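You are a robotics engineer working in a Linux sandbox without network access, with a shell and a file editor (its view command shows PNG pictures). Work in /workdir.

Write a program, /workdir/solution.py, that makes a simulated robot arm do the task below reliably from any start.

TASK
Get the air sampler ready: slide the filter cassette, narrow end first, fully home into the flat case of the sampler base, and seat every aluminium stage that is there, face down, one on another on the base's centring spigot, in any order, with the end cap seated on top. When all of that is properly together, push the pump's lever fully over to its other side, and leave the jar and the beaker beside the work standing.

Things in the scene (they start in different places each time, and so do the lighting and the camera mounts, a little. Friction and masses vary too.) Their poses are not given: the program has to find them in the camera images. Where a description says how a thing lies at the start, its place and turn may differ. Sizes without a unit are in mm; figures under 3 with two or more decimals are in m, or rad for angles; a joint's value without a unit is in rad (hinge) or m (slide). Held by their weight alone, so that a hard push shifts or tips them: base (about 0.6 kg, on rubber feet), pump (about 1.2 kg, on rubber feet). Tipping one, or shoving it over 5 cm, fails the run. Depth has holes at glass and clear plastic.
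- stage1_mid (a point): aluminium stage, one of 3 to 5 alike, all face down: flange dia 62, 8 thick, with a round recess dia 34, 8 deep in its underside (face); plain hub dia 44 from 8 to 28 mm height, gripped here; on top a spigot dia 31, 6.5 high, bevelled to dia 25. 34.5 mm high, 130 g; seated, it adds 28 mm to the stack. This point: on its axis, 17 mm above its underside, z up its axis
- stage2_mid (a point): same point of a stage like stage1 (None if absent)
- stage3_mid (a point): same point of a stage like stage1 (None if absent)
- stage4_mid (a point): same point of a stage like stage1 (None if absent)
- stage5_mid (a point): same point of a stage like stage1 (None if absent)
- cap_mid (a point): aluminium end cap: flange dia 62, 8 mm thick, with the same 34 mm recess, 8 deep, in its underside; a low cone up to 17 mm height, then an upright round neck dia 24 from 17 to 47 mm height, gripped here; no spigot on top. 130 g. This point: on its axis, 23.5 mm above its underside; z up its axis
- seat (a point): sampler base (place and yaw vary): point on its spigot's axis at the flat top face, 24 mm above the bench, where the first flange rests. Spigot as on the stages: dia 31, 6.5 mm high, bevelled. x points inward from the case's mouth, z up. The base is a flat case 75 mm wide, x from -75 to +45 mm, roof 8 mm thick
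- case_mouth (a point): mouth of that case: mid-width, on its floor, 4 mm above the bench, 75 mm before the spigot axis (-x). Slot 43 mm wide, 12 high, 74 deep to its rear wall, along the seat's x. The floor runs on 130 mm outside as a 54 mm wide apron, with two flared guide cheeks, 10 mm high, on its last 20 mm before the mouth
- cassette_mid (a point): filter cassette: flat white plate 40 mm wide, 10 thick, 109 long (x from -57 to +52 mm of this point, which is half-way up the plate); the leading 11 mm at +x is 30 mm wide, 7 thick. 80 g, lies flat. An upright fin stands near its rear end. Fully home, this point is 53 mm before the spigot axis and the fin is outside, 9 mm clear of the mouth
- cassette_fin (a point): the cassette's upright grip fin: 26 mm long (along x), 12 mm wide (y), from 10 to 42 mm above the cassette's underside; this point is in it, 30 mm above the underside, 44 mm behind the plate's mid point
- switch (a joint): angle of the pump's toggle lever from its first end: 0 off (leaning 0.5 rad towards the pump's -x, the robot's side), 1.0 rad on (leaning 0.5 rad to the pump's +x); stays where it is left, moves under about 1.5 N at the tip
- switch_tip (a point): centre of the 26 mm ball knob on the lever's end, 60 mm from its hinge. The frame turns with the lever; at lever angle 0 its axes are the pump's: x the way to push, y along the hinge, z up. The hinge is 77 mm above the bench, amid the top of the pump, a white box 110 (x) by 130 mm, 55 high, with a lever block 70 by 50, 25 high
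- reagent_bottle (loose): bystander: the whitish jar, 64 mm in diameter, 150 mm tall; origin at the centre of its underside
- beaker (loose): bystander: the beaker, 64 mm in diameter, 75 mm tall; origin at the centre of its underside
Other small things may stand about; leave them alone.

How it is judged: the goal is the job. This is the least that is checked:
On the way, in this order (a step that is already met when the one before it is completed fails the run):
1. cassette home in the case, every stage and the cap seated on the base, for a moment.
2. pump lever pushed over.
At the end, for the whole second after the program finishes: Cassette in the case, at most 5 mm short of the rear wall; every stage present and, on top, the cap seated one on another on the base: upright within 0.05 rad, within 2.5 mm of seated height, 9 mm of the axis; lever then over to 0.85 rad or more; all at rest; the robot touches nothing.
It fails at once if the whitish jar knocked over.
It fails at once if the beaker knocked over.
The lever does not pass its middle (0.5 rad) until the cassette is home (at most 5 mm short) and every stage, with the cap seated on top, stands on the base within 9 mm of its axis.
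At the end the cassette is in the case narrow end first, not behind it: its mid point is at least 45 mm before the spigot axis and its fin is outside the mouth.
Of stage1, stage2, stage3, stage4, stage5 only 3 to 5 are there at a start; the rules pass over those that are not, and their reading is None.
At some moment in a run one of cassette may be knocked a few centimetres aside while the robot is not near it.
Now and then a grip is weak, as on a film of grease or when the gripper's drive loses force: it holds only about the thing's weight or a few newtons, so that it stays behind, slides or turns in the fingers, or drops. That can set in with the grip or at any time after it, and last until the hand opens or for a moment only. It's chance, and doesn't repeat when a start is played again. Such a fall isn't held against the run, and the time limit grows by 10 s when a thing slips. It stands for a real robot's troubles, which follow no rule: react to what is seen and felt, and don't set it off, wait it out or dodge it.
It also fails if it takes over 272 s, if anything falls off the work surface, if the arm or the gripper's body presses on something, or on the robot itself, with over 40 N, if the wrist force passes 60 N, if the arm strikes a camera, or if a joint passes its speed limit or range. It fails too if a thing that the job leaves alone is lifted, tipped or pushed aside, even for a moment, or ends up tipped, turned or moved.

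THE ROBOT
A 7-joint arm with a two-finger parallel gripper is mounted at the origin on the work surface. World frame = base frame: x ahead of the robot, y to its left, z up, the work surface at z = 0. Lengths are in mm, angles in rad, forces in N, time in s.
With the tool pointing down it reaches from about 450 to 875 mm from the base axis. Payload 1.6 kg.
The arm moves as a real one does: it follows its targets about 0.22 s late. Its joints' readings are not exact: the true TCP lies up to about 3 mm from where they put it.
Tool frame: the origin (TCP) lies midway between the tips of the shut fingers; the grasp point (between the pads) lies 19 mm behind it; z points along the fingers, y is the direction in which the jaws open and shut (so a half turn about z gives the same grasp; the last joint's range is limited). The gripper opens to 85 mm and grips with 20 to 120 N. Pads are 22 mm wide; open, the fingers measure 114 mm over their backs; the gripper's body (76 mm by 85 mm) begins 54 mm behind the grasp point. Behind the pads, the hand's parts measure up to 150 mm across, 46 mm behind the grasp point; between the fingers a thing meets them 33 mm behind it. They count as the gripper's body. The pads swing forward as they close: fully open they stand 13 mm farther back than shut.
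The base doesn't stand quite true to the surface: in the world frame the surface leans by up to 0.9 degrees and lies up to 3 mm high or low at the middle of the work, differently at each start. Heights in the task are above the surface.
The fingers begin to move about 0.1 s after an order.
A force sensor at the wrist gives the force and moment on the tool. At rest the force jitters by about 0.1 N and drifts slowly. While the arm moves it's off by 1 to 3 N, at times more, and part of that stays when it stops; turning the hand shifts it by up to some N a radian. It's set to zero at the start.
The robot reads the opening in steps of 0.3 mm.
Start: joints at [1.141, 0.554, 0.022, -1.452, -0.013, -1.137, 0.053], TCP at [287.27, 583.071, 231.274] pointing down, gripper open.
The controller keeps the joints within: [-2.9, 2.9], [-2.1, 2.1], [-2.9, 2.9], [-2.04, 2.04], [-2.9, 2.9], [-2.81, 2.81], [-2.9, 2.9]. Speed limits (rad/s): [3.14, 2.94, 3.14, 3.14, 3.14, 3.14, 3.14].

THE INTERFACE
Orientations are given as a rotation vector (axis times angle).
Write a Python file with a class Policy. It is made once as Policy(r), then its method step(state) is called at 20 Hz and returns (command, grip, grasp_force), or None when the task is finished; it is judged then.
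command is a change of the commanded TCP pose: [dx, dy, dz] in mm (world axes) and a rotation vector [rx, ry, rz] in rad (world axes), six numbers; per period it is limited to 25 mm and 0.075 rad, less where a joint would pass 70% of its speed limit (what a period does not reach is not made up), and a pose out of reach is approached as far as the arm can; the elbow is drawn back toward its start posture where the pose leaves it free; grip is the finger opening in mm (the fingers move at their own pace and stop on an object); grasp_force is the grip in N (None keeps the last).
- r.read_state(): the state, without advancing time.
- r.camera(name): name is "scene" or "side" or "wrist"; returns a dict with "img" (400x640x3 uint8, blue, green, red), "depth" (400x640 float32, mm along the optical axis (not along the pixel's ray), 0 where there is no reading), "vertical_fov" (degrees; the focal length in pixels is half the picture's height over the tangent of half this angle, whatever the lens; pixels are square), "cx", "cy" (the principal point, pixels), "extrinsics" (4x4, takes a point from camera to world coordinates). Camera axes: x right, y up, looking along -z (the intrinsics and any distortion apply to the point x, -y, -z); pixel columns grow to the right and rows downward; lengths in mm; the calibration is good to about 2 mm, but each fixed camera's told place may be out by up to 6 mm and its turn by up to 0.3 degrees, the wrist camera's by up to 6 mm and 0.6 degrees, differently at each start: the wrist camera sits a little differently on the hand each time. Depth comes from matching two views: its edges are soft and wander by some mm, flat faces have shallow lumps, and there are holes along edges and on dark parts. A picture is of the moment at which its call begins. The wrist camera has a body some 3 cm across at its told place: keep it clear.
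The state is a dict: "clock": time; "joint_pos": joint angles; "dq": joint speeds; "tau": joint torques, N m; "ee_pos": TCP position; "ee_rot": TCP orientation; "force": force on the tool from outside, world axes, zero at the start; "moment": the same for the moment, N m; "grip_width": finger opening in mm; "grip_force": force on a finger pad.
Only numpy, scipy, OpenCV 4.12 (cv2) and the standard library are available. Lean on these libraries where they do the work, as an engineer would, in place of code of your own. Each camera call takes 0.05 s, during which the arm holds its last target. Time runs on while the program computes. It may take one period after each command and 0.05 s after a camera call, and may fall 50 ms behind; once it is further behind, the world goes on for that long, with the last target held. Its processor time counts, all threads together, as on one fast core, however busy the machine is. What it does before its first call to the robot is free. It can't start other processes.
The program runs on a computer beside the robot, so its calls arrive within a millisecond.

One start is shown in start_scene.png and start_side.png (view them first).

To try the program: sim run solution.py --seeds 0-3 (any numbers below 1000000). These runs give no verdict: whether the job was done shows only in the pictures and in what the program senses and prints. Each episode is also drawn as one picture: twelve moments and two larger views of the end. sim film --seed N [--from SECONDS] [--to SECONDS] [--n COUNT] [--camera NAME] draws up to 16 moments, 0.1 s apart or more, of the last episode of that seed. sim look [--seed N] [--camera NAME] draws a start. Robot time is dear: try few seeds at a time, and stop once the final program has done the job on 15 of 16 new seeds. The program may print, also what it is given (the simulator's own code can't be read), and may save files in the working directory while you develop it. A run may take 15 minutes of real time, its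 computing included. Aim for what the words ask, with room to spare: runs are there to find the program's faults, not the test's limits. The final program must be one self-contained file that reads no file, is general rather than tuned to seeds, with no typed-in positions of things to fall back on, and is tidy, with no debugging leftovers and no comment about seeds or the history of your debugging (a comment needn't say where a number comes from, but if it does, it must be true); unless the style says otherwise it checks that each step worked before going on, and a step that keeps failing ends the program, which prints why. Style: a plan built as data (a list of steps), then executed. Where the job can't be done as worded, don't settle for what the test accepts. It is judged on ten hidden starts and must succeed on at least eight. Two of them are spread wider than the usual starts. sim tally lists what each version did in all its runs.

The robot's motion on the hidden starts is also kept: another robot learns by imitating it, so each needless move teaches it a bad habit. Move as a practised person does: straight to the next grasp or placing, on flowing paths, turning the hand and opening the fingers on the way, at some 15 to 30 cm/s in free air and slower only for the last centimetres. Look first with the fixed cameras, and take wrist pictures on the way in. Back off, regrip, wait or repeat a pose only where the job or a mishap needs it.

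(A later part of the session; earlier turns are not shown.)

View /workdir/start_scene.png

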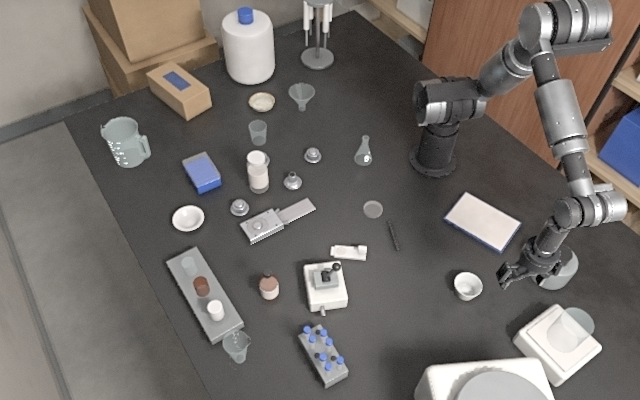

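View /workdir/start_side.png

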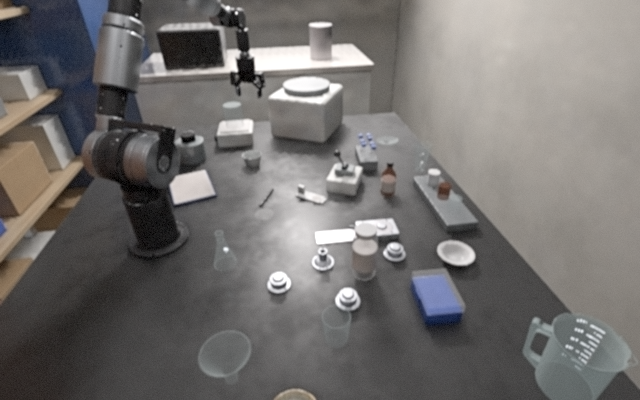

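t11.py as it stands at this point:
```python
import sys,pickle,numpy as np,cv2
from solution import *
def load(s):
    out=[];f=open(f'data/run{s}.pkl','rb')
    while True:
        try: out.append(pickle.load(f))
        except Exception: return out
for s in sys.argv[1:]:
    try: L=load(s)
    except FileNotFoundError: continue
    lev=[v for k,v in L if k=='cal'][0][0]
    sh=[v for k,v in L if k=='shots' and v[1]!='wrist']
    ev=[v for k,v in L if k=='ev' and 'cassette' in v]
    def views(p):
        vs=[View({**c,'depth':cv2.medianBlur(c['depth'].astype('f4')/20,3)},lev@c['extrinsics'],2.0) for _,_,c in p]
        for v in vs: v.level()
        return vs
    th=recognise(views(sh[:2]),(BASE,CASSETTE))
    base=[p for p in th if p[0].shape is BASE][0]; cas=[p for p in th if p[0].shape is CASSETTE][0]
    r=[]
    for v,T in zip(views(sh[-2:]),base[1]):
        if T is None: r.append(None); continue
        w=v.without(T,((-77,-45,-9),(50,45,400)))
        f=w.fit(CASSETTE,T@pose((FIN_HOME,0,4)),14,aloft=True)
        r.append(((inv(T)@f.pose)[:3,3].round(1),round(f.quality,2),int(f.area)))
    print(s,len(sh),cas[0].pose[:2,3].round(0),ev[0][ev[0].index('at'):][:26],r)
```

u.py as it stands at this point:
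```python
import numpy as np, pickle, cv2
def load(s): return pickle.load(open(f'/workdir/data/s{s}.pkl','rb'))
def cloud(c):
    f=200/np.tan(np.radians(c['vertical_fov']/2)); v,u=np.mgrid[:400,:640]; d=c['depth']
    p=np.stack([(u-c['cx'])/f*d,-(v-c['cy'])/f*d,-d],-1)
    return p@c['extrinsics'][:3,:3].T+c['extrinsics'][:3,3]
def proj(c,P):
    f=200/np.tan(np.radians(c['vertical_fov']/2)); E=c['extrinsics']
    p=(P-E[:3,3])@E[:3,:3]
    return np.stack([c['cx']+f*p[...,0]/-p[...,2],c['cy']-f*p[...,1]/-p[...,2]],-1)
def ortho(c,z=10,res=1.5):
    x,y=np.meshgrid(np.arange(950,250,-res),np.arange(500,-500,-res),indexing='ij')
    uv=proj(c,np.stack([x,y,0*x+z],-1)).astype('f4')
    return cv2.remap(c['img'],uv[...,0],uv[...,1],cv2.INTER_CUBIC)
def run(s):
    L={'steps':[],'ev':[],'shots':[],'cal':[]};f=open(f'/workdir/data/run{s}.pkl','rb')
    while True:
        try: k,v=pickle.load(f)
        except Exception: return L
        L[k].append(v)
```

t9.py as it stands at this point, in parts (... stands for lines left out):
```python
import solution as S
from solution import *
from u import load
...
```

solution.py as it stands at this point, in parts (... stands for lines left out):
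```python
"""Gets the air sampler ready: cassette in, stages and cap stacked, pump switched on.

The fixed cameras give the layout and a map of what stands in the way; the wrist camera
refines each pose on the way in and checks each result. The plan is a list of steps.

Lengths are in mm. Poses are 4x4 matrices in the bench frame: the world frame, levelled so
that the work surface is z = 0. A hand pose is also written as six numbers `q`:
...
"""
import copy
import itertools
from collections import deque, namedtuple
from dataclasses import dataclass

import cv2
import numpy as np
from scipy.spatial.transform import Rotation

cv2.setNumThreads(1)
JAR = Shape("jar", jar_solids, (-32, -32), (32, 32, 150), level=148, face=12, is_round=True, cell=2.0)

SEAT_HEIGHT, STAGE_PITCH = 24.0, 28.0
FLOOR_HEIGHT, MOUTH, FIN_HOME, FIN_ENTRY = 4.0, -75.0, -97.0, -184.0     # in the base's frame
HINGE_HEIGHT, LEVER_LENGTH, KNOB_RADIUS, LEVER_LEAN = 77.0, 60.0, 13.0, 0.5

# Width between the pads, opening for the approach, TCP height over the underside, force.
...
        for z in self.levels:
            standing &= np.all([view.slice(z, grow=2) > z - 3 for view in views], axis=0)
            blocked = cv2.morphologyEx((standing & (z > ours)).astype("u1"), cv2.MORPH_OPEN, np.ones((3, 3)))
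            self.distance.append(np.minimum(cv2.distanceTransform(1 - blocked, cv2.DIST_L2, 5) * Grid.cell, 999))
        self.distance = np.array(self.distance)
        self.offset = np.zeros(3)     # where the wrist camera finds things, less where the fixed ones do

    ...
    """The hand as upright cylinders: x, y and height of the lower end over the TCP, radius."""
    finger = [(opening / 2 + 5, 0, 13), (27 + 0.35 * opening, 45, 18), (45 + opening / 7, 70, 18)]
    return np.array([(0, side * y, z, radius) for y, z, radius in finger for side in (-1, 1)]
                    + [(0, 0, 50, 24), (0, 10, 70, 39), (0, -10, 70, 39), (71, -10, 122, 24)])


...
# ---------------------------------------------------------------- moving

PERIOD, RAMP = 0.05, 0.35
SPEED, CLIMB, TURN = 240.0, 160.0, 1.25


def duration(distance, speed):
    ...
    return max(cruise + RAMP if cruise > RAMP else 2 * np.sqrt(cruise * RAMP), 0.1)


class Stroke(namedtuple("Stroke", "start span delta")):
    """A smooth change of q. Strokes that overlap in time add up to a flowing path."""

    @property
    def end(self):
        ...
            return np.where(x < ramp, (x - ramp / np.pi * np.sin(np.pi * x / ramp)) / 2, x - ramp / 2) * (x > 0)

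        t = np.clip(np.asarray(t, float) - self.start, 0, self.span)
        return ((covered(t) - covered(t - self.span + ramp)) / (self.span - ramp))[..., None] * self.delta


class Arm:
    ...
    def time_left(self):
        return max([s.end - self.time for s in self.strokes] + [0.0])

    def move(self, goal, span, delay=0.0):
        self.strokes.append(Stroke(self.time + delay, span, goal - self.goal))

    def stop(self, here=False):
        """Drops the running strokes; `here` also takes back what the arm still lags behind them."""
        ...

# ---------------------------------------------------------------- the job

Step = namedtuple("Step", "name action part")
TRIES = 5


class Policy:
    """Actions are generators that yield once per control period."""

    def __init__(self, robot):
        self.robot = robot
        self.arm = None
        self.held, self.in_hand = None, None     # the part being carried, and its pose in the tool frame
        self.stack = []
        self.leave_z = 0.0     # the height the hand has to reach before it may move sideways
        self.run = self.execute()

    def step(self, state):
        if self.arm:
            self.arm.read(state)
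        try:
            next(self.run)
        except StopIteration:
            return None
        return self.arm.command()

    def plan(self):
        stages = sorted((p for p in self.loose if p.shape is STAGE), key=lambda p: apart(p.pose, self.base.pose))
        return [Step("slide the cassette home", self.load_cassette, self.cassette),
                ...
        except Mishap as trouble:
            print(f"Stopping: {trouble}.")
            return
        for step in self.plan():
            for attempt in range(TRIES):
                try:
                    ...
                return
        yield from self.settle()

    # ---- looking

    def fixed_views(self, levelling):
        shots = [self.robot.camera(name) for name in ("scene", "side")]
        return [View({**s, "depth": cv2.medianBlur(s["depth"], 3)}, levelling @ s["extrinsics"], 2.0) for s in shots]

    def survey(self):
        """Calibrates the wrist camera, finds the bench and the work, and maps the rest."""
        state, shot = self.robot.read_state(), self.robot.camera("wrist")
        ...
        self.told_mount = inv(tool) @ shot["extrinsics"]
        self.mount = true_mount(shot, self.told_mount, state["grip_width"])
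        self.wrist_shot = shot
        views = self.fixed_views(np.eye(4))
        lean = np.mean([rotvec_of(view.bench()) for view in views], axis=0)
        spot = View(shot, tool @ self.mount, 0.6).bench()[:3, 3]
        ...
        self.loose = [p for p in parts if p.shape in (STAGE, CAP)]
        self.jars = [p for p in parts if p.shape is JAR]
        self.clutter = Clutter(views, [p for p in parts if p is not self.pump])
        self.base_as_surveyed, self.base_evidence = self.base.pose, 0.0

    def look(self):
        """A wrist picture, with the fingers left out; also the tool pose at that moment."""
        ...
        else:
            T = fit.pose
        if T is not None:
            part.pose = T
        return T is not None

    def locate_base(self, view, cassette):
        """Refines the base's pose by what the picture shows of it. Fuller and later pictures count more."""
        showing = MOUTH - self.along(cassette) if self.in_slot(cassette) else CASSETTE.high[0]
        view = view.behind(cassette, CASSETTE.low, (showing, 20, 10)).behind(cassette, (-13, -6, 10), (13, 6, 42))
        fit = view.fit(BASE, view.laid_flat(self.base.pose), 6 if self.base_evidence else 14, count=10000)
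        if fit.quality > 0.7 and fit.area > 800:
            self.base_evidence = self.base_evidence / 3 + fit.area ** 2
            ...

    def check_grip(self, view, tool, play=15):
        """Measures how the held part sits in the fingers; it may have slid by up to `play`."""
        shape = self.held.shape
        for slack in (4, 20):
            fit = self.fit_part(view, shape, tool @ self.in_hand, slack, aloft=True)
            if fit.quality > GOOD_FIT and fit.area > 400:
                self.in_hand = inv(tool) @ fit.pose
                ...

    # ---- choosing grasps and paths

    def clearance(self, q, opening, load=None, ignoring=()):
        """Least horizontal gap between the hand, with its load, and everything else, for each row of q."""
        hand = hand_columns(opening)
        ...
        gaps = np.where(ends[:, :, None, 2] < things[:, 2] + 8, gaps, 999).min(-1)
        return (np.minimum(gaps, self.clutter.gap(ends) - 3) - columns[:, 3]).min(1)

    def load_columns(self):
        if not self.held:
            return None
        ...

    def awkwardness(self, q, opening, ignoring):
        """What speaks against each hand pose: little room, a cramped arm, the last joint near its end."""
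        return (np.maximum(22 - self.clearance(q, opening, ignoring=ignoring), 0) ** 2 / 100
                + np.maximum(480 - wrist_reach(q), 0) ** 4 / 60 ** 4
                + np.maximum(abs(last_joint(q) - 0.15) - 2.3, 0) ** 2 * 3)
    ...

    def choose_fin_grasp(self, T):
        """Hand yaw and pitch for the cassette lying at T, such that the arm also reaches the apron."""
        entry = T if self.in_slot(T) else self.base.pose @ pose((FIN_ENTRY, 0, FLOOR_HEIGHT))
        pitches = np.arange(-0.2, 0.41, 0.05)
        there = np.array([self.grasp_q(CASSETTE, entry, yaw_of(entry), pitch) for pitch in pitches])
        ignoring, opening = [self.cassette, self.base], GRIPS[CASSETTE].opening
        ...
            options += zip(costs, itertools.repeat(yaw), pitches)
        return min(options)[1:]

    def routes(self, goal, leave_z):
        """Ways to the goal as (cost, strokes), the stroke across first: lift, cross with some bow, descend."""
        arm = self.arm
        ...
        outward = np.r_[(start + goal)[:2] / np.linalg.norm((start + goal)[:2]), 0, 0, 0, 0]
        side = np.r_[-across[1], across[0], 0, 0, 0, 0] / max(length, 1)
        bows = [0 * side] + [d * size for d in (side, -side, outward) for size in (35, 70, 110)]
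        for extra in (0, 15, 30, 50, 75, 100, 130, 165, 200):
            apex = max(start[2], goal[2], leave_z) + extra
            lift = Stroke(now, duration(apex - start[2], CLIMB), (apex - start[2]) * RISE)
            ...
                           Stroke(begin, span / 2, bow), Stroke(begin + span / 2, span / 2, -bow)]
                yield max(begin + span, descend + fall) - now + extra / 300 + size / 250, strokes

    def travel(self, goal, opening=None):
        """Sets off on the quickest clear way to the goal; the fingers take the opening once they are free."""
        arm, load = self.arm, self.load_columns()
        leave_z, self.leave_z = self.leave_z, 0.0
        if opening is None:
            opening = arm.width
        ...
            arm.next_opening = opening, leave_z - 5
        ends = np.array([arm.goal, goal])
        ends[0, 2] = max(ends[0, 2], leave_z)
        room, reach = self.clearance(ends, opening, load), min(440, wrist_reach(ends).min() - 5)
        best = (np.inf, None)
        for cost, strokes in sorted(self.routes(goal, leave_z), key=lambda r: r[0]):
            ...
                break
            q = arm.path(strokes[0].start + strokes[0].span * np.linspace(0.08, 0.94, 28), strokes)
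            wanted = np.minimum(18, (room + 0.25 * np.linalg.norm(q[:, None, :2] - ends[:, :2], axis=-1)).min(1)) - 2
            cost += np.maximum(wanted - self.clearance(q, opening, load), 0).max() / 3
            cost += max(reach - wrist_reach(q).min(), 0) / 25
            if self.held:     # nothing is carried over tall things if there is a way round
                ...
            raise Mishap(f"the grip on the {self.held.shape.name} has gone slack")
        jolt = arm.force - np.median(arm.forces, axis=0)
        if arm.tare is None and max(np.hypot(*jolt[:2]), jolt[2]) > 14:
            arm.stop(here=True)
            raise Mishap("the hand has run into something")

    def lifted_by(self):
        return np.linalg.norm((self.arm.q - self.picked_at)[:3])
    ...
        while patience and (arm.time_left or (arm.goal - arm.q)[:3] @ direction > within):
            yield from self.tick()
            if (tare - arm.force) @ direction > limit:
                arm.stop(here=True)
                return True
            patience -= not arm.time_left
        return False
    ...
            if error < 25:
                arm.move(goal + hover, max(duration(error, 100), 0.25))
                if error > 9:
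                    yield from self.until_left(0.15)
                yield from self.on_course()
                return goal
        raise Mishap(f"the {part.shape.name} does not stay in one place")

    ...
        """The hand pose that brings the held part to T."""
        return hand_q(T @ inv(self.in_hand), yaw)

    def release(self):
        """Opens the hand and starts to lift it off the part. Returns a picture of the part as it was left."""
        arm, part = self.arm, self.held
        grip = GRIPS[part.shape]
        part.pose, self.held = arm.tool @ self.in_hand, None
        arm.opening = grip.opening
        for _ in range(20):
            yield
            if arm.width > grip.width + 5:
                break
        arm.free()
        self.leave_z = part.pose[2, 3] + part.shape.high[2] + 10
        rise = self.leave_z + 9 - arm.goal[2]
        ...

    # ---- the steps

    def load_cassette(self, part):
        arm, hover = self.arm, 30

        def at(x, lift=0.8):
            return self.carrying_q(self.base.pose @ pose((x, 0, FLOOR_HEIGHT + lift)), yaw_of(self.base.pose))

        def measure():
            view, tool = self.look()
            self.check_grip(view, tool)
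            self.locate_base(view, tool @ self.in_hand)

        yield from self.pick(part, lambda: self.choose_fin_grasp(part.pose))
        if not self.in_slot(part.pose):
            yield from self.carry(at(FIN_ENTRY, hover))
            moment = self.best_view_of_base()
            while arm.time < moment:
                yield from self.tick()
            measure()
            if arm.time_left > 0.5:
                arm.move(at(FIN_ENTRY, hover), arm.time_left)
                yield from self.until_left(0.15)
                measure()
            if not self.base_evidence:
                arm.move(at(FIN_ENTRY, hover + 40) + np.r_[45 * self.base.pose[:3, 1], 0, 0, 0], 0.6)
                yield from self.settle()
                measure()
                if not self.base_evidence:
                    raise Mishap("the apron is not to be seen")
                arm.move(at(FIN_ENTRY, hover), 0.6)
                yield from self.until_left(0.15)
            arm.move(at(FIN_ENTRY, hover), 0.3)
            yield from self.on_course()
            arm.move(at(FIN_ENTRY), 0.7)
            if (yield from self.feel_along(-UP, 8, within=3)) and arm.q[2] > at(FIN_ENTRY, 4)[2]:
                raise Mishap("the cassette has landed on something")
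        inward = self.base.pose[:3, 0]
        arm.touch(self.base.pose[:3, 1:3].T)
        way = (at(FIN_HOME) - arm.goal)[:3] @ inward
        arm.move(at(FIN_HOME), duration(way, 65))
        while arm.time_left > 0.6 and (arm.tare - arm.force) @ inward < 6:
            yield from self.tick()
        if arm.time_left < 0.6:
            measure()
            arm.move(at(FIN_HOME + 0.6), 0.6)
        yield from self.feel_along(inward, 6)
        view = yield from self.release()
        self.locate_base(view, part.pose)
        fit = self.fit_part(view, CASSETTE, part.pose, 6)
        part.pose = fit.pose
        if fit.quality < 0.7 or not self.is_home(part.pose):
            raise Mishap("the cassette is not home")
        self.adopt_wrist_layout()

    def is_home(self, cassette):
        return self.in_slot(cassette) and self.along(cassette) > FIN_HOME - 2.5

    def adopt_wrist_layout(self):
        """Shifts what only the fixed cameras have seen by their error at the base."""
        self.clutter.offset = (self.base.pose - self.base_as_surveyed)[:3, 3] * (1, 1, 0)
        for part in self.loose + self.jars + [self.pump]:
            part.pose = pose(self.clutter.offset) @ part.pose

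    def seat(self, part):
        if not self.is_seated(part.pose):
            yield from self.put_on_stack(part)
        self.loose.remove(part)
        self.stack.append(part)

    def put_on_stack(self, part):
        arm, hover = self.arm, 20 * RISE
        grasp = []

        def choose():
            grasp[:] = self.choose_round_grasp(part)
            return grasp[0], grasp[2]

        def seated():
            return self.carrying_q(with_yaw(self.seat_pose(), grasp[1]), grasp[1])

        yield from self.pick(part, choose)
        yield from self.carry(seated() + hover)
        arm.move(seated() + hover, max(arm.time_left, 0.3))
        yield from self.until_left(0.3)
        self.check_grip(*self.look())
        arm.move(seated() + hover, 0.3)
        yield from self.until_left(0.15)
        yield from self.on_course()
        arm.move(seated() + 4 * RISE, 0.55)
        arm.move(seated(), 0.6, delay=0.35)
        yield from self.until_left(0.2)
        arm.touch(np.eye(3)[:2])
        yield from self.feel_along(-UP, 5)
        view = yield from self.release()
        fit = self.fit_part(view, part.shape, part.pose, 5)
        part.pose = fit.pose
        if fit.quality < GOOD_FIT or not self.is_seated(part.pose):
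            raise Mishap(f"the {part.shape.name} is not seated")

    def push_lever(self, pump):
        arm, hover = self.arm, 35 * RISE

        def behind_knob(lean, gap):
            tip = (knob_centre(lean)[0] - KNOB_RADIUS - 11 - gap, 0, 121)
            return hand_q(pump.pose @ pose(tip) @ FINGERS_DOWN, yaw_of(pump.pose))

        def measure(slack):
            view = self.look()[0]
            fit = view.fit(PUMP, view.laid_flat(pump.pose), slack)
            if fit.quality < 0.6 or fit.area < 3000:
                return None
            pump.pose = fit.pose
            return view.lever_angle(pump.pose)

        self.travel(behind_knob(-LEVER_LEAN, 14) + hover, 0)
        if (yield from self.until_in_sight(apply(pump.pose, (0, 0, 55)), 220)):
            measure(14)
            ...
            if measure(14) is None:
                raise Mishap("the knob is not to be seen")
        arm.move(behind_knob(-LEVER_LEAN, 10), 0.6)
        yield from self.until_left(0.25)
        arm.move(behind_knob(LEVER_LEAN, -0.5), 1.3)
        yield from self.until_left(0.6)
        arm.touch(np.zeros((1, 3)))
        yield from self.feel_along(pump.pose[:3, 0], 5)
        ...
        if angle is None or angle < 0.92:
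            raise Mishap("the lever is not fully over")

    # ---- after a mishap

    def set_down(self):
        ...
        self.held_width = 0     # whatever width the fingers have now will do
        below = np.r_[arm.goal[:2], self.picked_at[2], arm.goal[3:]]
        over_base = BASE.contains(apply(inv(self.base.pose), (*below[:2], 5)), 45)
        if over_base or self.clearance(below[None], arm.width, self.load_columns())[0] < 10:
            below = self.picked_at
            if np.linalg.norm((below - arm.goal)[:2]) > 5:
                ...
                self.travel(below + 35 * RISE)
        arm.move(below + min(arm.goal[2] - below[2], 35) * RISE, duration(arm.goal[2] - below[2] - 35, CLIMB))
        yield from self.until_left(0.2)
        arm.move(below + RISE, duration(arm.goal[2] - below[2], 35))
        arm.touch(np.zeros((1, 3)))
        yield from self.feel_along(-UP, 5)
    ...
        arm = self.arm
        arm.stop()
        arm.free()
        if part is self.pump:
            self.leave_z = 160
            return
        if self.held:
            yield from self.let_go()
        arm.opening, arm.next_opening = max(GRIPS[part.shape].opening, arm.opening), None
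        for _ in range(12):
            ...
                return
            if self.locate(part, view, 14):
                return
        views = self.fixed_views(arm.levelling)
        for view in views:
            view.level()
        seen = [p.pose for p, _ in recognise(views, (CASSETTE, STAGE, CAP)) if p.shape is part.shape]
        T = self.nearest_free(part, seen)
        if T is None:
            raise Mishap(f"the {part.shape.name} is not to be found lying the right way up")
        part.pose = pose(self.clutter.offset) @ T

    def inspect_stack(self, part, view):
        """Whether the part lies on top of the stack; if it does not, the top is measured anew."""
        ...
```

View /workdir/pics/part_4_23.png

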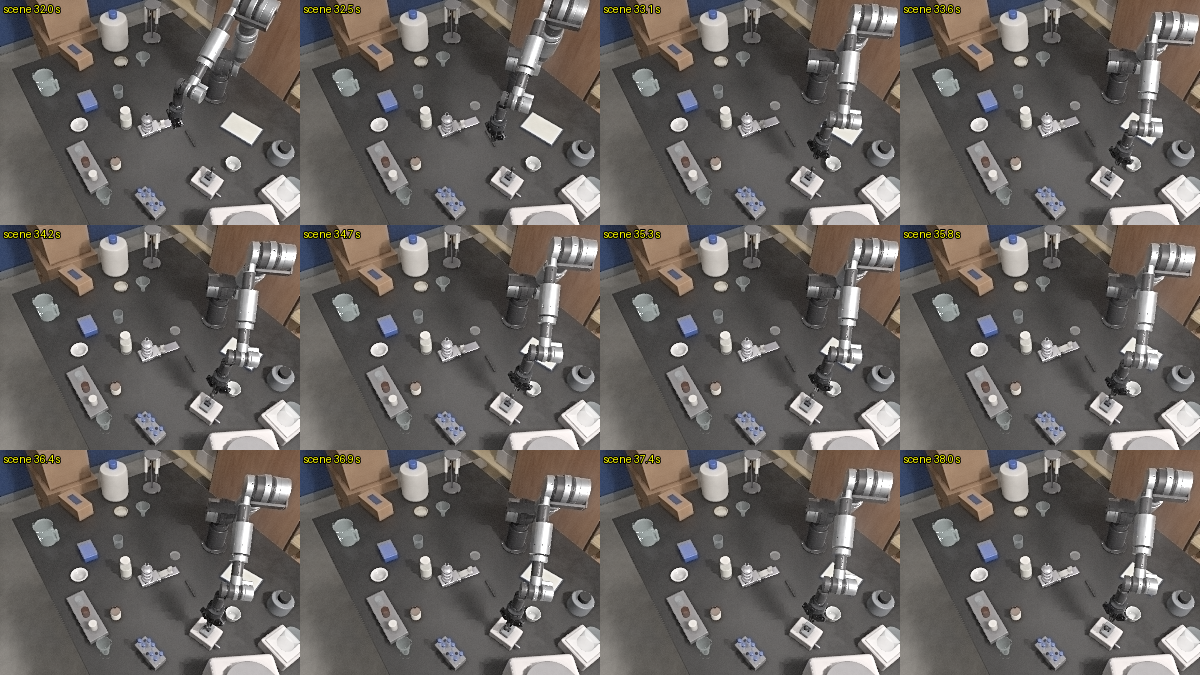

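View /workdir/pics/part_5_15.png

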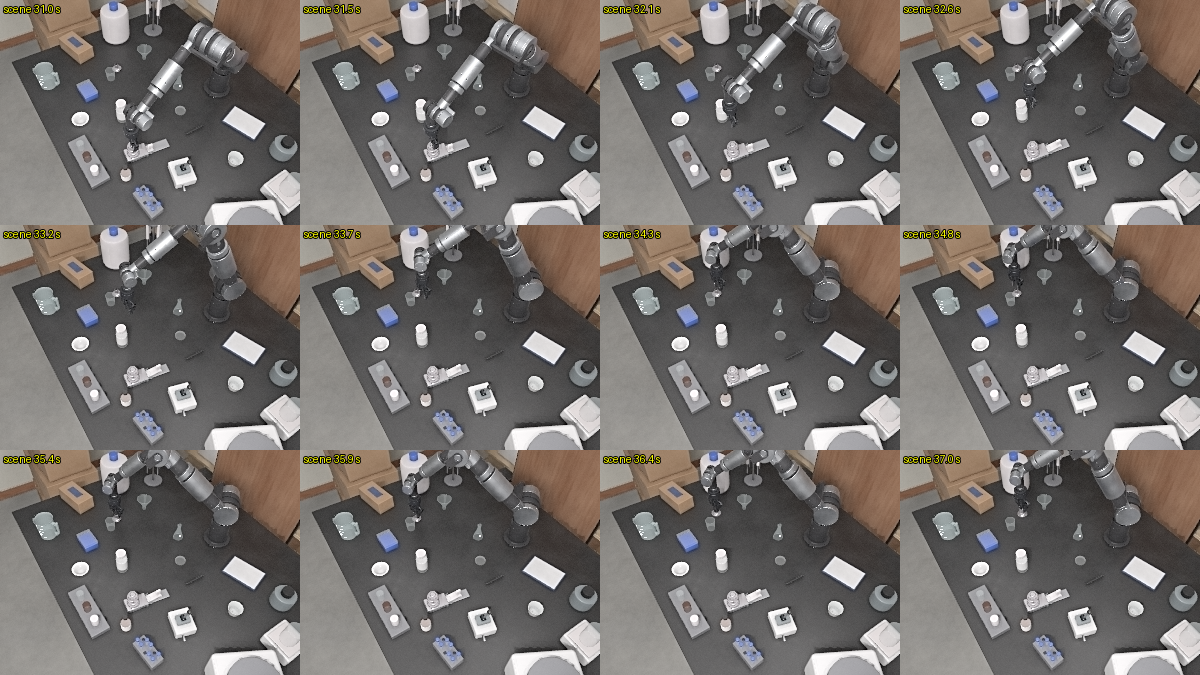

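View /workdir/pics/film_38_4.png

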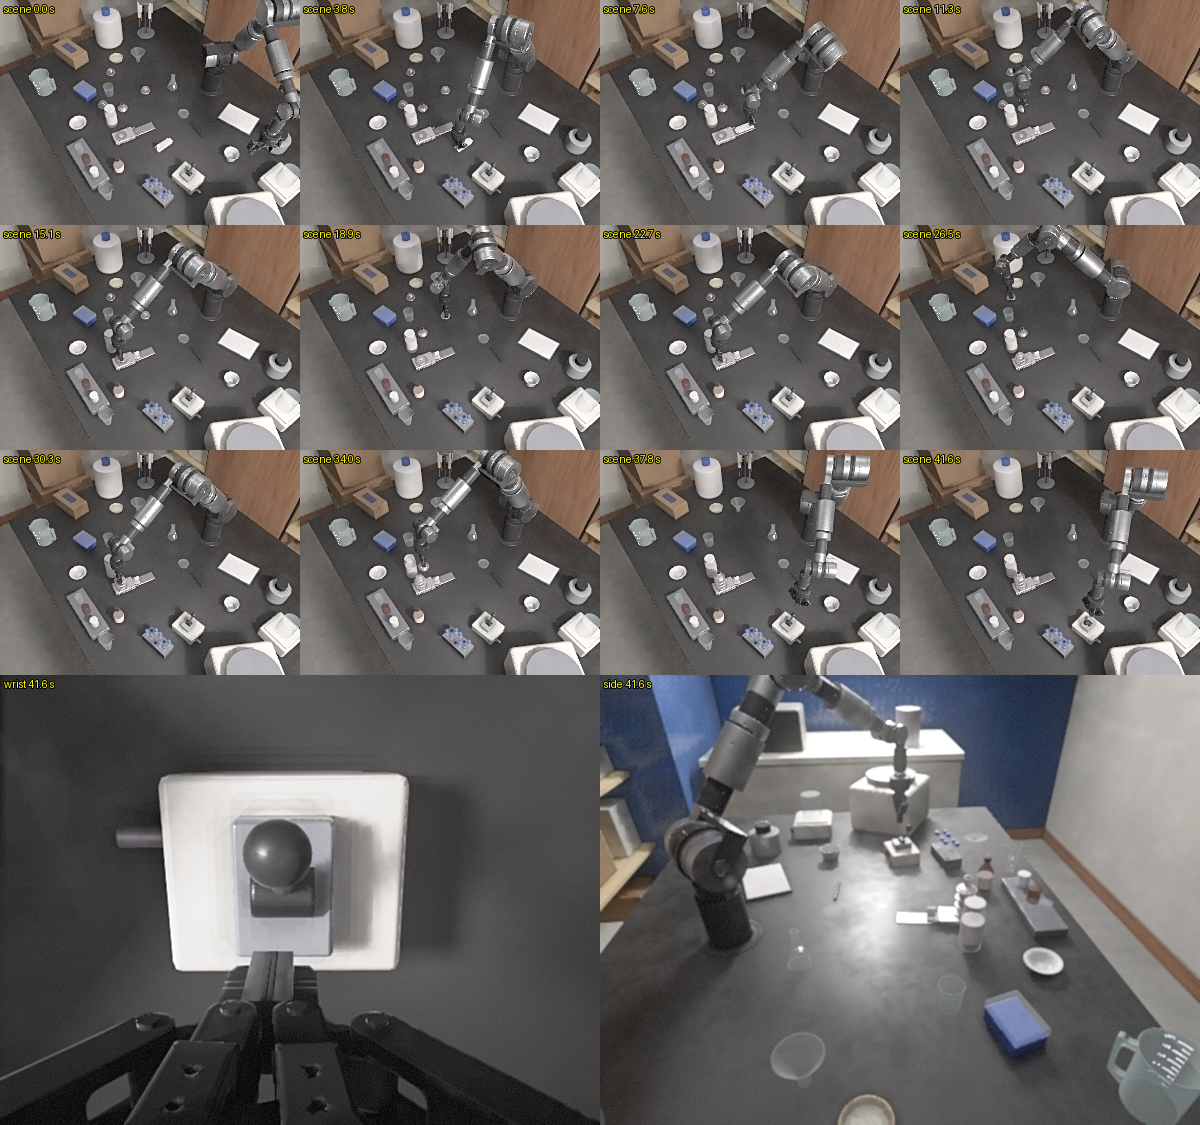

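```bash
cd /workdir; cat > t11.py <<'F'
import sys,u,numpy as np,cv2,time
from solution import *
np.set_printoptions(suppress=True,linewidth=200)
xs=np.arange(-200,-88,1.)
def costs(v,T):
    P,area=v.around(T,(-215,-34,-10),(-70,34,56),900)
    P=apply(inv(T),P)
    d0=BASE.distance(P)[0]
    d=CASSETTE.distance(P-np.c_[xs,0*xs,0*xs+4][:,None])[0]
    ins=CASSETTE.contains(P-np.c_[xs,0*xs,0*xs+4][:,None],20)
    d=np.where(ins,d,99)
    return v.misfit(np.minimum(d,d0)).sum(1)*area, v.misfit(d0).sum()*area,len(P)
for s in sys.argv[1:]:
    L=u.run(s);lev=L['cal'][0][0]
    sh=[v for v in L['shots'] if v[1]!='wrist']
    def views(p): return [View({**c,'depth':cv2.medianBlur(c['depth'].astype('f4')/20,3)},lev@c['extrinsics'],2.0) for _,_,c in p]
    v0=views(sh[:2]);v1=views(sh[-2:])
    for a,b in zip(v0,v1): a.level(); b.camera=a.camera
    base=[p for p in recognise(v0,(BASE,))][0]
    out='%3s'%s
    for a,v,T in zip(v0,v1,base[1]):
        T=a.fit(BASE,base[0].pose,10).pose
        f=v.without(T,((-36,-36,26),(36,36,400)),((-200,-24,7),(-72,24,60))).fit(BASE,T,8)
        t=time.process_time();c,n,k=costs(v,T);t=time.process_time()-t
        c0,n0,_=costs(a,T)
        h=c[abs(xs+97)<=3].min()
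        out+=' | x %4d best %4d home %4d none %4d n%4d; start home %4d best %4d none %4d; base d %s %dms'%(xs[c.argmin()],c.min(),h,n,k,c0[abs(xs+97)<=3].min(),c0.min(),n0,(inv(T)@f.pose)[:2,3].round(0),t*1000)
    print(out)
F
python3 t11.py $(seq 8 23)
```

```text
  8 | x -100 best  216 home  216 none  814 n 117; start home  354 best  288 none  205; base d [-0.  0.] 3ms | x  -97 best  189 home  189 none 1248 n 614; start home  265 best  216 none   21; base d [-0. -1.] 13ms
  9 | x -101 best  173 home  181 none 1093 n 525; start home  232 best  182 none  161; base d [ 0. -1.] 10ms | x  -96 best  165 home  165 none 1312 n 597; start home  222 best  166 none   47; base d [-1. -0.] 11ms
 10 | x -105 best  291 home  306 none 1478 n 599; start home  277 best  219 none  239; base d [-0. -0.] 11ms | x  -95 best  249 home  249 none 1134 n 491; start home  306 best  244 none   16; base d [ 4. -0.] 12ms
 11 | x -101 best  389 home  391 none 1453 n 642; start home  744 best  662 none  366; base d [-1. -1.] 14ms | x -105 best  163 home  186 none 1344 n 493; start home  201 best  149 none   46; base d [ 4. -0.] 12ms
 12 | x  -97 best  256 home  256 none 1161 n 643; start home  563 best  459 none  141; base d [1. 0.] 14ms | x  -98 best  150 home  150 none 1258 n 519; start home  252 best  199 none   47; base d [-1. -1.] 12ms
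 13 | x -100 best  216 home  216 none 1080 n 572; start home  382 best  284 none   88; base d [0. 1.] 13ms | x  -98 best  124 home  124 none 1373 n 562; start home  334 best  273 none   16; base d [-1.  0.] 12ms
 14 | x -104 best  512 home  544 none 1724 n 527; start home  613 best  551 none  455; base d [2. 2.] 11ms | x  -99 best  101 home  101 none 1301 n 645; start home  426 best  342 none    7; base d [-3. -0.] 14ms
 15 | x -149 best  818 home 1733 none 2313 n 736; start home  782 best  708 none  320; base d [0. 0.] 13ms | x -152 best  439 home 1670 none 2260 n 465; start home  187 best  147 none   55; base d [2. 2.] 9ms
 16 | x -188 best  183 home  292 none  292 n  69; start home  216 best  160 none  157; base d [ 1. -0.] 2ms | x -104 best   61 home   68 none 1211 n 538; start home  222 best  165 none   19; base d [-0. -1.] 10ms
 17 | x  -89 best   10 home   13 none   13 n  16; start home  404 best  324 none  180; base d [4. 0.] 1ms | x -101 best   95 home   95 none 1194 n 611; start home  393 best  319 none   24; base d [ 4. -1.] 12ms
 18 | x -162 best  111 home  174 none  174 n  55; start home  256 best  181 none  109; base d [ 5. -2.] 2ms | x -100 best  141 home  141 none 1282 n 485; start home  315 best  252 none   65; base d [-1.  1.] 10ms
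 19 | x -103 best  335 home  351 none 1569 n 267; start home  341 best  241 none   85; base d [-3. -2.] 5ms | x -101 best  275 home  278 none 1319 n 485; start home  187 best  139 none   79; base d [1. 0.] 10ms
 20 | x  -99 best  230 home  230 none 1177 n 574; start home  403 best  325 none  129; base d [-1.  1.] 13ms | x  -95 best  132 home  132 none 1360 n 600; start home  270 best  206 none   18; base d [ 1. -2.] 12ms
 21 | x -101 best  202 home  203 none 1308 n 603; start home  333 best  273 none  122; base d [ 1. -2.] 12ms | x -101 best  160 home  161 none 1295 n 539; start home  231 best  179 none   40; base d [-1.  1.] 12ms
 22 | x -102 best  355 home  366 none 1559 n 497; start home  511 best  423 none  172; base d [3. 1.] 10ms | x  -98 best  206 home  206 none 1333 n 606; start home  282 best  236 none   15; base d [ 2. -0.] 12ms
 23 | x -154 best  514 home 1940 none 3021 n 633; start home  438 best  356 none   99; base d [3. 3.] 14ms | x -152 best  336 home 1522 none 2326 n 580; start home  240 best  191 none   47; base d [ 2. -0.] 11ms
```

```bash
cd /workdir; cat > t13.py <<'F'
import u,numpy as np
from solution import *
for s in (21,22):
    L=u.run(s);lev,mount,told=L['cal'][0]
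    t,n,c=[v for v in L['shots'] if v[1]=='wrist'][-1]
    c=dict(c,depth=c['depth'].astype('f4')/20)
    P=View(c,mount,.6).points(*np.nonzero((c['depth']>0)&(c['depth']<175)))
    P=P[(abs(P[:,0])<25)]
    for z in range(2,-100,-5):
        Q=P[(abs(P[:,2]-z)<1.5)&(P[:,0]>5)]
        if len(Q)>5: print(s,z,np.percentile(Q[:,1],[1,99]).round(1),np.percentile(Q[:,0],[50,99]).round(1),len(Q))
F
python3 t13.py
```

```text
21 2 [-7.7  0.1] [8.4 8.8] 12
21 -3 [-7.1  8.3] [ 9.9 10.9] 27
21 -8 [-12.4  12.5] [11.1 11.9] 162
21 -13 [-13.2  13. ] [10.7 12. ] 249
21 -18 [-13.2  13.3] [ 9.3 11.4] 321
21 -23 [-13.2  12.9] [ 8.4 11.6] 347
21 -28 [-12.5  12.8] [10.5 11.7] 396
21 -33 [-13.2  12.4] [10.9 11.8] 295
21 -38 [-27.5  19.6] [10.3 11.6] 443
21 -43 [-32.4  31.6] [11.7 13.6] 474
21 -48 [-32.4  32.6] [11.8 13.9] 1181
21 -53 [-36.   34.2] [11.9 13.8] 1945
21 -58 [-39.1  38.7] [11.6 12.8] 2273
21 -63 [-44.6  45.2] [11.7 15.5] 1696
21 -68 [-47.5  46.4] [12.  17.6] 2887
21 -73 [-50.1  49.9] [12.1 17.7] 3303
21 -78 [-47.1  46.9] [16.8 17.8] 1640
21 -83 [-17.   16.4] [17.1 18.1] 553
22 -3 [-6.  10.8] [10.3 10.7] 31
22 -8 [-11.8  12.5] [11.1 11.7] 143
22 -13 [-12.8  12.8] [10.  11.7] 244
22 -18 [-11.8  12.9] [10.7 11.7] 280
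22 -23 [-13.4  12.6] [10.5 11.8] 359
22 -28 [-12.9  12.9] [10.4 11.7] 402
22 -33 [-11.6  12.7] [10.9 11.6] 248
22 -38 [-26.3  17.2] [10.2 11.9] 479
22 -43 [-34.1  28.6] [11.7 13.7] 425
22 -48 [-33.4  32.6] [11.9 13.7] 1243
22 -53 [-34.2  34.5] [11.9 13.9] 1836
22 -58 [-39.5  38.2] [11.7 12.8] 2082
22 -63 [-43.8  44.1] [11.7 15.6] 1670
22 -68 [-47.2  46.6] [12.  17.5] 2769
22 -73 [-50.   49.9] [12.3 17.7] 2791
22 -78 [-16.9  16.8] [16.8 17.7] 1181
```

```bash
cd /workdir; cp solution.py v1.py; cat > ed1.py <<'F'
s=open('solution.py').read()
def rep(a,b,n=1):
    global s
    assert s.count(a)==n,(s.count(a),a)
    s=s.replace(a,b)
def between(a,b,new):
    global s
    i=s.index(a);j=s.index(b,i)
    s=s[:i]+new+s[j:]

rep('''The fixed cameras give the layout and a map of what stands in the way; the wrist camera
refines each pose on the way in and checks each result. The plan is a list of steps.
''','''The fixed cameras give the layout and a map of what stands in the way, and keep an eye on the
cassette once it is in; the wrist camera refines each pose on the way in and checks each result.
The plan is a list of steps, of which the first that is not done is always the next.
''')
rep('from collections import deque, namedtuple','from collections import Counter, deque, namedtuple')
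rep('''FLOOR_HEIGHT, MOUTH, FIN_HOME, FIN_ENTRY = 4.0, -75.0, -97.0, -184.0     # in the base's frame
''','''FLOOR_HEIGHT, MOUTH = 4.0, -75.0     # in the base's frame
FIN_ENTRY, FIN_STARTED, FIN_HOME = -184.0, -163.0, -97.0     # its x with the nose before the mouth, just in, at the wall
''')
rep('''            self.distance.append(np.minimum(cv2.distanceTransform(1 - blocked, cv2.DIST_L2, 5) * Grid.cell, 999))
''','''            self.distance.append(np.minimum(cv2.distanceTransform(1 - blocked, cv2.DIST_L2, 5), 250) * Grid.cell)
''')
rep('''(0, -10, 70, 39), (71, -10, 122, 24)])''','''(0, -10, 70, 39), (0, 0, 150, 45), (71, -10, 122, 24)])''')
rep('''SPEED, CLIMB, TURN = 240.0, 160.0, 1.25
''','''SPEED, CLIMB, GENTLE, TURN = 240.0, 160.0, 28.0, 1.25
''')
rep('''class Stroke(namedtuple("Stroke", "start span delta")):
    """A smooth change of q. Strokes that overlap in time add up to a flowing path."""
''','''class Stroke(namedtuple("Stroke", "start span delta bow", defaults=[0.0])):
    """A smooth change of q, off the straight line by `bow` at its middle. Strokes that overlap add up."""
''')
rep('''        return ((covered(t) - covered(t - self.span + ramp)) / (self.span - ramp))[..., None] * self.delta
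''','''        share = ((covered(t) - covered(t - self.span + ramp)) / (self.span - ramp))[..., None]
        return share * (self.delta + 4 * (1 - share) * self.bow)
''')
rep('''    def move(self, goal, span, delay=0.0):
        self.strokes.append(Stroke(self.time + delay, span, goal - self.goal))
''','''    def move(self, goal, span, delay=0.0, bow=0.0):
        self.strokes.append(Stroke(self.time + delay, span, goal - self.goal, bow))
''')

between('Step = namedtuple("Step"','    def step(self, state):','''Step = namedtuple("Step", "name action part")
TRIES = 6


class Policy:
    """Actions are generators that yield once per control period."""

    def __init__(self, robot):
        self.robot = robot
        self.arm = self.clutter = None
        self.wrist_shot = self.told_mount = self.mount = None     # the wrist camera's lens, and its pose on the hand
        self.fixed_cameras = []     # their poses in the base's frame
        self.base = self.pump = self.cassette = None
        self.loose, self.stack, self.jars = [], [], []
        self.base_as_surveyed, self.base_evidence = None, 0.0
        self.finished = set()     # the parts whose steps are done
        self.knock_evidence = 150.0     # mm^2 of picture it takes to believe that the cassette has been moved
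        self.held = None     # the part being carried
        self.in_hand = self.as_gripped = None     # its pose in the tool frame, now and at first
        self.picked_at, self.held_width = None, 0.0
        self.checked_grip = 0.0, 0.0     # opening and pad force when the held part was last measured
        self.leave_z = 0.0     # the height the hand has to reach before it may move sideways
        self.run = self.execute()

''')
between('        for step in self.plan():','    # ---- looking','''        plan, tries, troubled = self.plan(), Counter(), None
        while step := next((s for s in plan if s.part not in self.finished), None):
            tries[step] += 1
            if tries[step] > TRIES:
                print(f"Stopping: could not {step.name} in {TRIES} tries.")
                return
            try:
                if troubled:
                    yield from self.recover(troubled)
                troubled = step.part
                yield from step.action(step.part)
            except Mishap as trouble:
                print(f"{self.arm.clock:.1f} s: {step.name}: {trouble}")
            else:
                print(f"{self.arm.clock:.1f} s: {step.name}: done")
                self.finished.add(step.part)
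                troubled = None
            if len(self.finished) == len(plan):
                yield from self.settle()
                self.watch_cassette()

''')
between('    def fixed_views(','    def survey(','''    def fixed_views(self, cameras=None):
        """Pictures by the two fixed cameras, taken to be where `cameras` has them or else where they are told to be."""
        shots = [self.robot.camera(name) for name in ("scene", "side")]
        return [View({**shot, "depth": cv2.medianBlur(shot["depth"], 3)}, camera, 2.0)
                for shot, camera in zip(shots, cameras or [shot["extrinsics"] for shot in shots])]

''')
rep('views = self.fixed_views(np.eye(4))','views = self.fixed_views()')
rep('''        self.base_as_surveyed, self.base_evidence = self.base.pose, 0.0
''','''        self.base_as_surveyed = self.base.pose
        for view in views:
            fit = view.fit(BASE, self.base.pose, 8, count=1500)
            self.fixed_cameras.append(inv(fit.pose if fit.quality > GOOD_FIT else self.base.pose) @ view.camera)

    def watch_cassette(self):
        """Checks with the fixed cameras that the cassette is still home. If it is not, its step is due again."""
        if self.cassette not in self.finished:
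            return
        places = np.array([(x, 0, FLOOR_HEIGHT) for x in np.arange(FIN_HOME + 4, -200, -4)])
        misfits = np.zeros(len(places) + 1)     # for each place on the apron, and for an empty apron
        for view in self.fixed_views(self.fixed_cameras):
            P, area = view.around(np.eye(4), (-215, -34, -10), (-70, 34, 56), 700)
            local, bare = P - places[:, None], BASE.distance(P)[0]
            d = np.where(CASSETTE.contains(local, 20), np.minimum(CASSETTE.distance(local)[0], bare), bare)
            misfits += view.misfit(np.r_[d, [bare]]).sum(1) * area
        if misfits[:3].min() - misfits.min() > self.knock_evidence:
            print(f"{self.arm.clock:.1f} s: the cassette has been moved")
            self.finished.remove(self.cassette)
            self.cassette.pose = self.base.pose @ pose(places[np.argmin(misfits[:-1])])
''')
rep('''        fit = view.fit(BASE, view.laid_flat(self.base.pose), 6''','''        if self.stack:
            view = view.behind(self.base.pose, (-29, -29, SEAT_HEIGHT), (29, 29, self.seat_pose()[2, 3] + 20))
        fit = view.fit(BASE, view.laid_flat(self.base.pose), 6''')
rep('''        shape = self.held.shape
        for slack in (4, 20):''','''        shape = self.held.shape
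        self.checked_grip = self.arm.width, self.arm.pad_forces[-1]
        for slack in (4, 20):''')

between('    def clearance(self','    def load_columns(','''    def obstacles(self, ignoring=()):
        work = [self.base, self.pump, self.cassette] + self.jars + self.loose + self.stack
        return np.concatenate([part_columns(p) for p in work if p is not self.held and p not in ignoring])

    def clearance(self, q, opening, things, load=None):
        """Least horizontal gap between the hand, with its load, and the things and the clutter, for each row of q."""
        hand = hand_columns(opening)
        columns = hand if load is None else np.r_[hand, load]
        ends = q[:, None, :3] + columns[:, :3] @ hand_rotation(q).transpose(0, 2, 1)
        ends[:, :len(hand), 2] -= hand[:, 3] * np.sin(np.hypot(q[:, 4:5], q[:, 5:]))
        gaps = cdist(ends[..., :2].reshape(-1, 2), things[:, :2]).reshape(*ends.shape[:2], -1) - things[:, 3]
        gaps = np.where(ends[:, :, None, 2] < things[:, 2] + 8, gaps, 999).min(-1)
        return (np.minimum(gaps, self.clutter.gap(ends) - 3) - columns[:, 3]).min(1)

''')
rep('from scipy.spatial.transform','from scipy.spatial.distance import cdist\nfrom scipy.spatial.transform')
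rep('self.clearance(q, opening, ignoring=ignoring)','self.clearance(q, opening, self.obstacles(ignoring))')
rep('''        entry = T if self.in_slot(T) else self.base.pose @ pose((FIN_ENTRY, 0, FLOOR_HEIGHT))
''','''        entry = self.base.pose @ pose((FIN_ENTRY, 0, FLOOR_HEIGHT))
''')
rep('''    def routes(self, goal, leave_z):''','''    def pushing_q(self, fin, turn, lean):
        """The hand pose at which the back of a shut finger meets the fin, which is at x, y in the base's frame."""
        edge = self.base.pose @ pose((fin[0] - 13, fin[1], FLOOR_HEIGHT + 41), rotvec=(0, lean, 0))
        return hand_q(edge @ pose((-13, 0, -23), turn) @ FINGERS_DOWN, yaw_of(edge) + turn)

    def choose_push(self, fin):
        """The hand's quarter turn, and its lean at the start and at the end of a push from `fin` to home."""
        leans, options = np.arange(0, 0.36, 0.05), []
        for turn in (-np.pi / 2, np.pi / 2):
            ends = [np.array([self.pushing_q(at, turn, lean) for lean in leans]) for at in (fin, (FIN_HOME, 0))]
            costs = np.array([self.awkwardness(q, 0, [self.cassette, self.base]) + 4 * leans for q in ends])
            options.append((costs.min(1).sum() + 0.5 * abs(ends[0][0, 3] - self.arm.goal[3]), turn, *leans[costs.argmin(1)]))
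        return min(options)[1:]

    def routes(self, goal, leave_z):''')
between('        for extra in (0, 15, 30','    def travel(','''        spans = [max(duration(np.hypot(length, 2.3 * np.linalg.norm(bow)), SPEED),
                     duration(np.linalg.norm(across[3:]), TURN)) for bow in bows]
        for extra in (0, 15, 30, 50, 75, 100, 130, 165, 200):
            apex = max(start[2], goal[2], leave_z) + extra
            lift = Stroke(now, duration(apex - start[2], CLIMB), (apex - start[2]) * RISE)
            fall = duration(apex - goal[2], CLIMB)
            times = now + np.arange(0, max(lift.span, arm.time_left) + PERIOD, PERIOD / 2)
            z = arm.path(times, [lift])[:, 2]
            begins = {times[np.argmax(z >= leave_z + wait * (apex - leave_z) - 4)] for wait in (0, 0.45, 0.85)}
            for (bow, span), begin in itertools.product(zip(bows, spans), begins):
                for descend in {max(begin + span - early * fall, lift.end - RAMP, now) for early in (1, 0.6, 0.2)}:
                    strokes = [Stroke(begin, span, across, bow), lift, Stroke(descend, fall, (goal[2] - apex) * RISE)]
                    yield max(begin + span, descend + fall) - now + extra / 300 + np.hypot(*bow[:2]) / 250, strokes

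''')
rep('arm, load = self.arm, self.load_columns()\n','arm, things, load = self.arm, self.obstacles(), self.load_columns()\n')
rep('self.clearance(ends, opening, load)','self.clearance(ends, opening, things, load)')
rep('self.clearance(q, opening, load), 0)','self.clearance(q, opening, things, load), 0)')
rep('self.clearance(below[None], arm.width, self.load_columns())','self.clearance(below[None], arm.width, self.obstacles(), self.load_columns())')
rep('''            arm.stop(here=True)
            raise Mishap("the hand has run''','''            arm.stop(here=True)
            arm.forces.clear()
            raise Mishap("the hand has run''')

rep('''    def release(self):''','''    def lower(self, aim, until):
        """Lowers the held part gently to the hand pose `aim()`, up to `until` s before it is there.

        If the grip falters on the way, the part may have slid: the hand stops and measures it again.
        """
        arm = self.arm
        for _ in range(TRIES):
            arm.move(aim(), duration(arm.goal[2] - aim()[2], GENTLE))
            width, force = self.checked_grip
            while abs(arm.width - width) < 0.7 and arm.pad_forces[-1] > 0.6 * force:
                if arm.time_left <= until:
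                    return
                yield from self.tick()
            arm.stop(here=True)
            for _ in range(4):
                yield from self.tick()
            self.check_grip(*self.look())
        raise Mishap(f"the grip on the {self.held.shape.name} keeps faltering")

    def release(self):''')
rep('''        arm.opening = grip.opening
        for _ in range(20):
            yield
            if arm.width > grip.width + 5:''','''        arm.opening = grip.opening
        yield
        self.watch_cassette()
        for _ in range(20):
            yield
            if arm.width > grip.width + 5:''')

between('    def load_cassette(self','    def is_home(','''    def load_cassette(self, part):
        if not self.in_slot(part.pose):
            yield from self.slide_in(part, FIN_STARTED if self.stack else FIN_HOME)
            if self.stack:
                yield from self.push_home(part)
        else:
            yield from self.push_home(part)
        if not self.is_home(part.pose):
            raise Mishap("the cassette is not home")
        if not self.stack:
            self.adopt_wrist_layout()

    def inspect_cassette(self, view, slack=6):
        """Measures the base, and the cassette that lies in its slot."""
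        self.locate_base(view, self.cassette.pose)
        fit = self.fit_part(view, CASSETTE, self.cassette.pose, slack)
        if fit.quality < 0.7 or fit.area < 200 or not self.in_slot(fit.pose):
            raise Mishap("the cassette is not in the slot")
        self.cassette.pose = fit.pose

    def slide_in(self, part, depth):
        """Carries the cassette to the apron and slides it in until its fin is at `depth`."""
        arm, hover = self.arm, 22

        def at(x, lift=0.8):
            return self.carrying_q(self.base.pose @ pose((x, 0, FLOOR_HEIGHT + lift)), yaw_of(self.base.pose))

        def measure():
            view, tool = self.look()
            self.check_grip(view, tool)
            self.locate_base(view, tool @ self.in_hand)

        yield from self.pick(part, lambda: self.choose_fin_grasp(part.pose))
        yield from self.carry(at(FIN_ENTRY, hover))
        moment = self.best_view_of_base()
        while arm.time < moment:
            yield from self.tick()
        measure()
        if arm.time_left > 0.5:
            arm.move(at(FIN_ENTRY, hover), arm.time_left)
            yield from self.until_left(0.15)
            measure()
        if not self.base_evidence:
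            arm.move(at(FIN_ENTRY, hover + 45) + np.r_[45 * self.base.pose[:3, 1], 0, 0, 0], 0.6)
            yield from self.settle()
            measure()
            if not self.base_evidence:
                raise Mishap("the apron is not to be seen")
            arm.move(at(FIN_ENTRY, hover), 0.6)
            yield from self.until_left(0.15)
        arm.move(at(FIN_ENTRY, hover), 0.3)
        yield from self.on_course()
        yield from self.lower(lambda: at(FIN_ENTRY), until=0.3)
        if (yield from self.feel_along(-UP, 8, within=3)) and arm.q[2] > at(FIN_ENTRY, 4)[2]:
            raise Mishap("the cassette has landed on something")
        inward = self.base.pose[:3, 0]
        arm.touch(self.base.pose[:3, 1:3].T)
        arm.move(at(depth), duration(depth - FIN_ENTRY, 65))
        while arm.time_left > 0.6 and (arm.tare - arm.force) @ inward < 6:
            yield from self.tick()
        if arm.time_left < 0.6:
            measure()
            arm.move(at(depth + 0.6), 0.6)
        yield from self.feel_along(inward, 6)
        self.inspect_cassette((yield from self.release()))

    def push_home(self, part):
        """Pushes the cassette the rest of the way, with the hand crosswise so that its camera clears the stack."""
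        arm, hover, inward = self.arm, 36 * RISE, self.base.pose[:3, 0]

        def fin():
            return (inv(self.base.pose) @ part.pose)[:2, 3] - (10, 0)

        turn, first_lean, last_lean = self.choose_push(fin())
        self.travel(self.pushing_q(fin(), turn, first_lean) + hover, 0)
        yield from self.until_left(0.1)
        yield from self.on_course()
        self.base_evidence = 0.0     # with the hand turned so far, the earlier pictures are a little out
        self.inspect_cassette(self.look()[0], 14)
        if self.is_home(part.pose):
            self.knock_evidence *= 2
            return
        arm.move(self.pushing_q(fin(), turn, first_lean) + hover, 0.3)
        arm.move(self.pushing_q(fin(), turn, first_lean), 0.6, delay=0.1)
        self.leave_z = FLOOR_HEIGHT + CASSETTE.high[2] + 10
        if (yield from self.feel_along(-UP, 8, within=6)):
            raise Mishap("the fingers have landed on the cassette")
        span = duration(FIN_HOME - fin()[0], 60)
        arm.move(self.pushing_q((FIN_HOME - 4, 0), turn, last_lean), span)
        arm.move(self.pushing_q((FIN_HOME + 0.6, 0), turn, last_lean), 0.6, delay=span - 0.35)
        yield from self.feel_along(inward, 7)
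        pushed = (arm.q - self.pushing_q((FIN_HOME, 0), turn, last_lean))[:3] @ inward
        part.pose = self.base.pose @ pose((FIN_HOME + pushed, 0, FLOOR_HEIGHT))
        arm.move(arm.goal - np.r_[12 * inward, 0, 0, 0], 0.35)
        arm.move(arm.goal + hover, 0.6, delay=0.1)
        yield from self.until_left(0.35)
        self.inspect_cassette(self.look()[0])

''')
rep('''        self.clutter.offset = (self.base.pose - self.base_as_surveyed)[:3, 3] * (1, 1, 0)
        for part in self.loose + self.jars + [self.pump]:
            part.pose = pose(self.clutter.offset) @ part.pose
''','''        offset = (self.base.pose - self.base_as_surveyed)[:3, 3] * (1, 1, 0)
        for part in self.loose + self.jars + [self.pump]:
            part.pose = pose(offset - self.clutter.offset) @ part.pose
        self.clutter.offset = offset
''')
rep('''        arm.move(seated() + 4 * RISE, 0.55)
        arm.move(seated(), 0.6, delay=0.35)
        yield from self.until_left(0.2)
''','''        yield from self.lower(seated, until=0.2)
''')
rep('''        yield from self.until_left(0.15)
        yield from self.on_course()
        yield from self.lower(seated''','''        yield from self.until_left(0.25)
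        yield from self.on_course()
        yield from self.lower(seated''')
rep('arm, hover = self.arm, 20 * RISE','arm, hover = self.arm, 19 * RISE')

between('    def push_lever(self','        def measure(slack)','''    def push_lever(self, pump):
        arm, hover = self.arm, 55 * RISE
        first, last = -LEVER_LEAN - 0.2, LEVER_LEAN + 0.02

        def behind_knob(lean):
            """The shut fingers against the knob. They rise with its near side, as friction could jam the lever."""
            tip = knob_centre(lean) + (-KNOB_RADIUS - 11, 0, 16 * lean - 15)
            return hand_q(pump.pose @ pose(tip) @ FINGERS_DOWN, yaw_of(pump.pose))

''')
between('        self.travel(behind_knob(-LEVER_LEAN, 14)','    # ---- after a mishap','''        self.travel(behind_knob(first) + hover, 0)
        if (yield from self.until_in_sight(apply(pump.pose, (0, 0, 55)), 220)):
            measure(14)
            arm.move(behind_knob(first) + hover, arm.time_left)
        yield from self.until_left(0.2)
        if measure(10) is None:
            yield from self.settle()
            if measure(14) is None:
                raise Mishap("the knob is not to be seen")
        arm.move(behind_knob(first) + hover, 0.3)
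        arm.move(behind_knob(first), 0.7)
        yield from self.until_left(0.05)
        self.watch_cassette()
        if self.cassette not in self.finished:
            raise Mishap("the cassette has to go back in first")
        middle = np.arcsin((np.sin(first) + np.sin(last)) / 2)
        arm.move(behind_knob(last), 1.4, bow=behind_knob(middle) - (behind_knob(first) + behind_knob(last)) / 2)
        yield from self.until_left(1.1)
        arm.touch(np.zeros((1, 3)))
        yield from self.feel_along(pump.pose[:3, 0], 7)
        arm.free()
        arm.move(arm.goal - np.r_[13 * pump.pose[:3, 0], 0, 0, 0], 0.4)
        arm.move(arm.goal + 35 * RISE, 0.55, delay=0.1)
        yield from self.until_left(0)
        angle = measure(5)
        if angle is None or angle < 0.92:
            raise Mishap("the lever is not fully over")

''')
rep('''        arm.move(below + RISE, duration(arm.goal[2] - below[2], 35))''','''        arm.move(below + RISE, duration(arm.goal[2] - below[2], GENTLE))''')
rep('''        if part is self.pump:
            self.leave_z = 160
            return
''','''        if part is self.pump:
            arm.move(arm.goal - np.r_[4 * part.pose[:3, 0], 0, 0, 0], 0.3)
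            self.leave_z = 160
            return
''')
rep('''        views = self.fixed_views(arm.levelling)
        for view in views:
            view.level()
''','''        views = self.fixed_views([self.base.pose @ camera for camera in self.fixed_cameras])
''')
rep('part.pose = pose(self.clutter.offset) @ T\n','part.pose = T\n')
open('solution.py','w').write(s)
F
python3 ed1.py && python3 -c "import solution"
```

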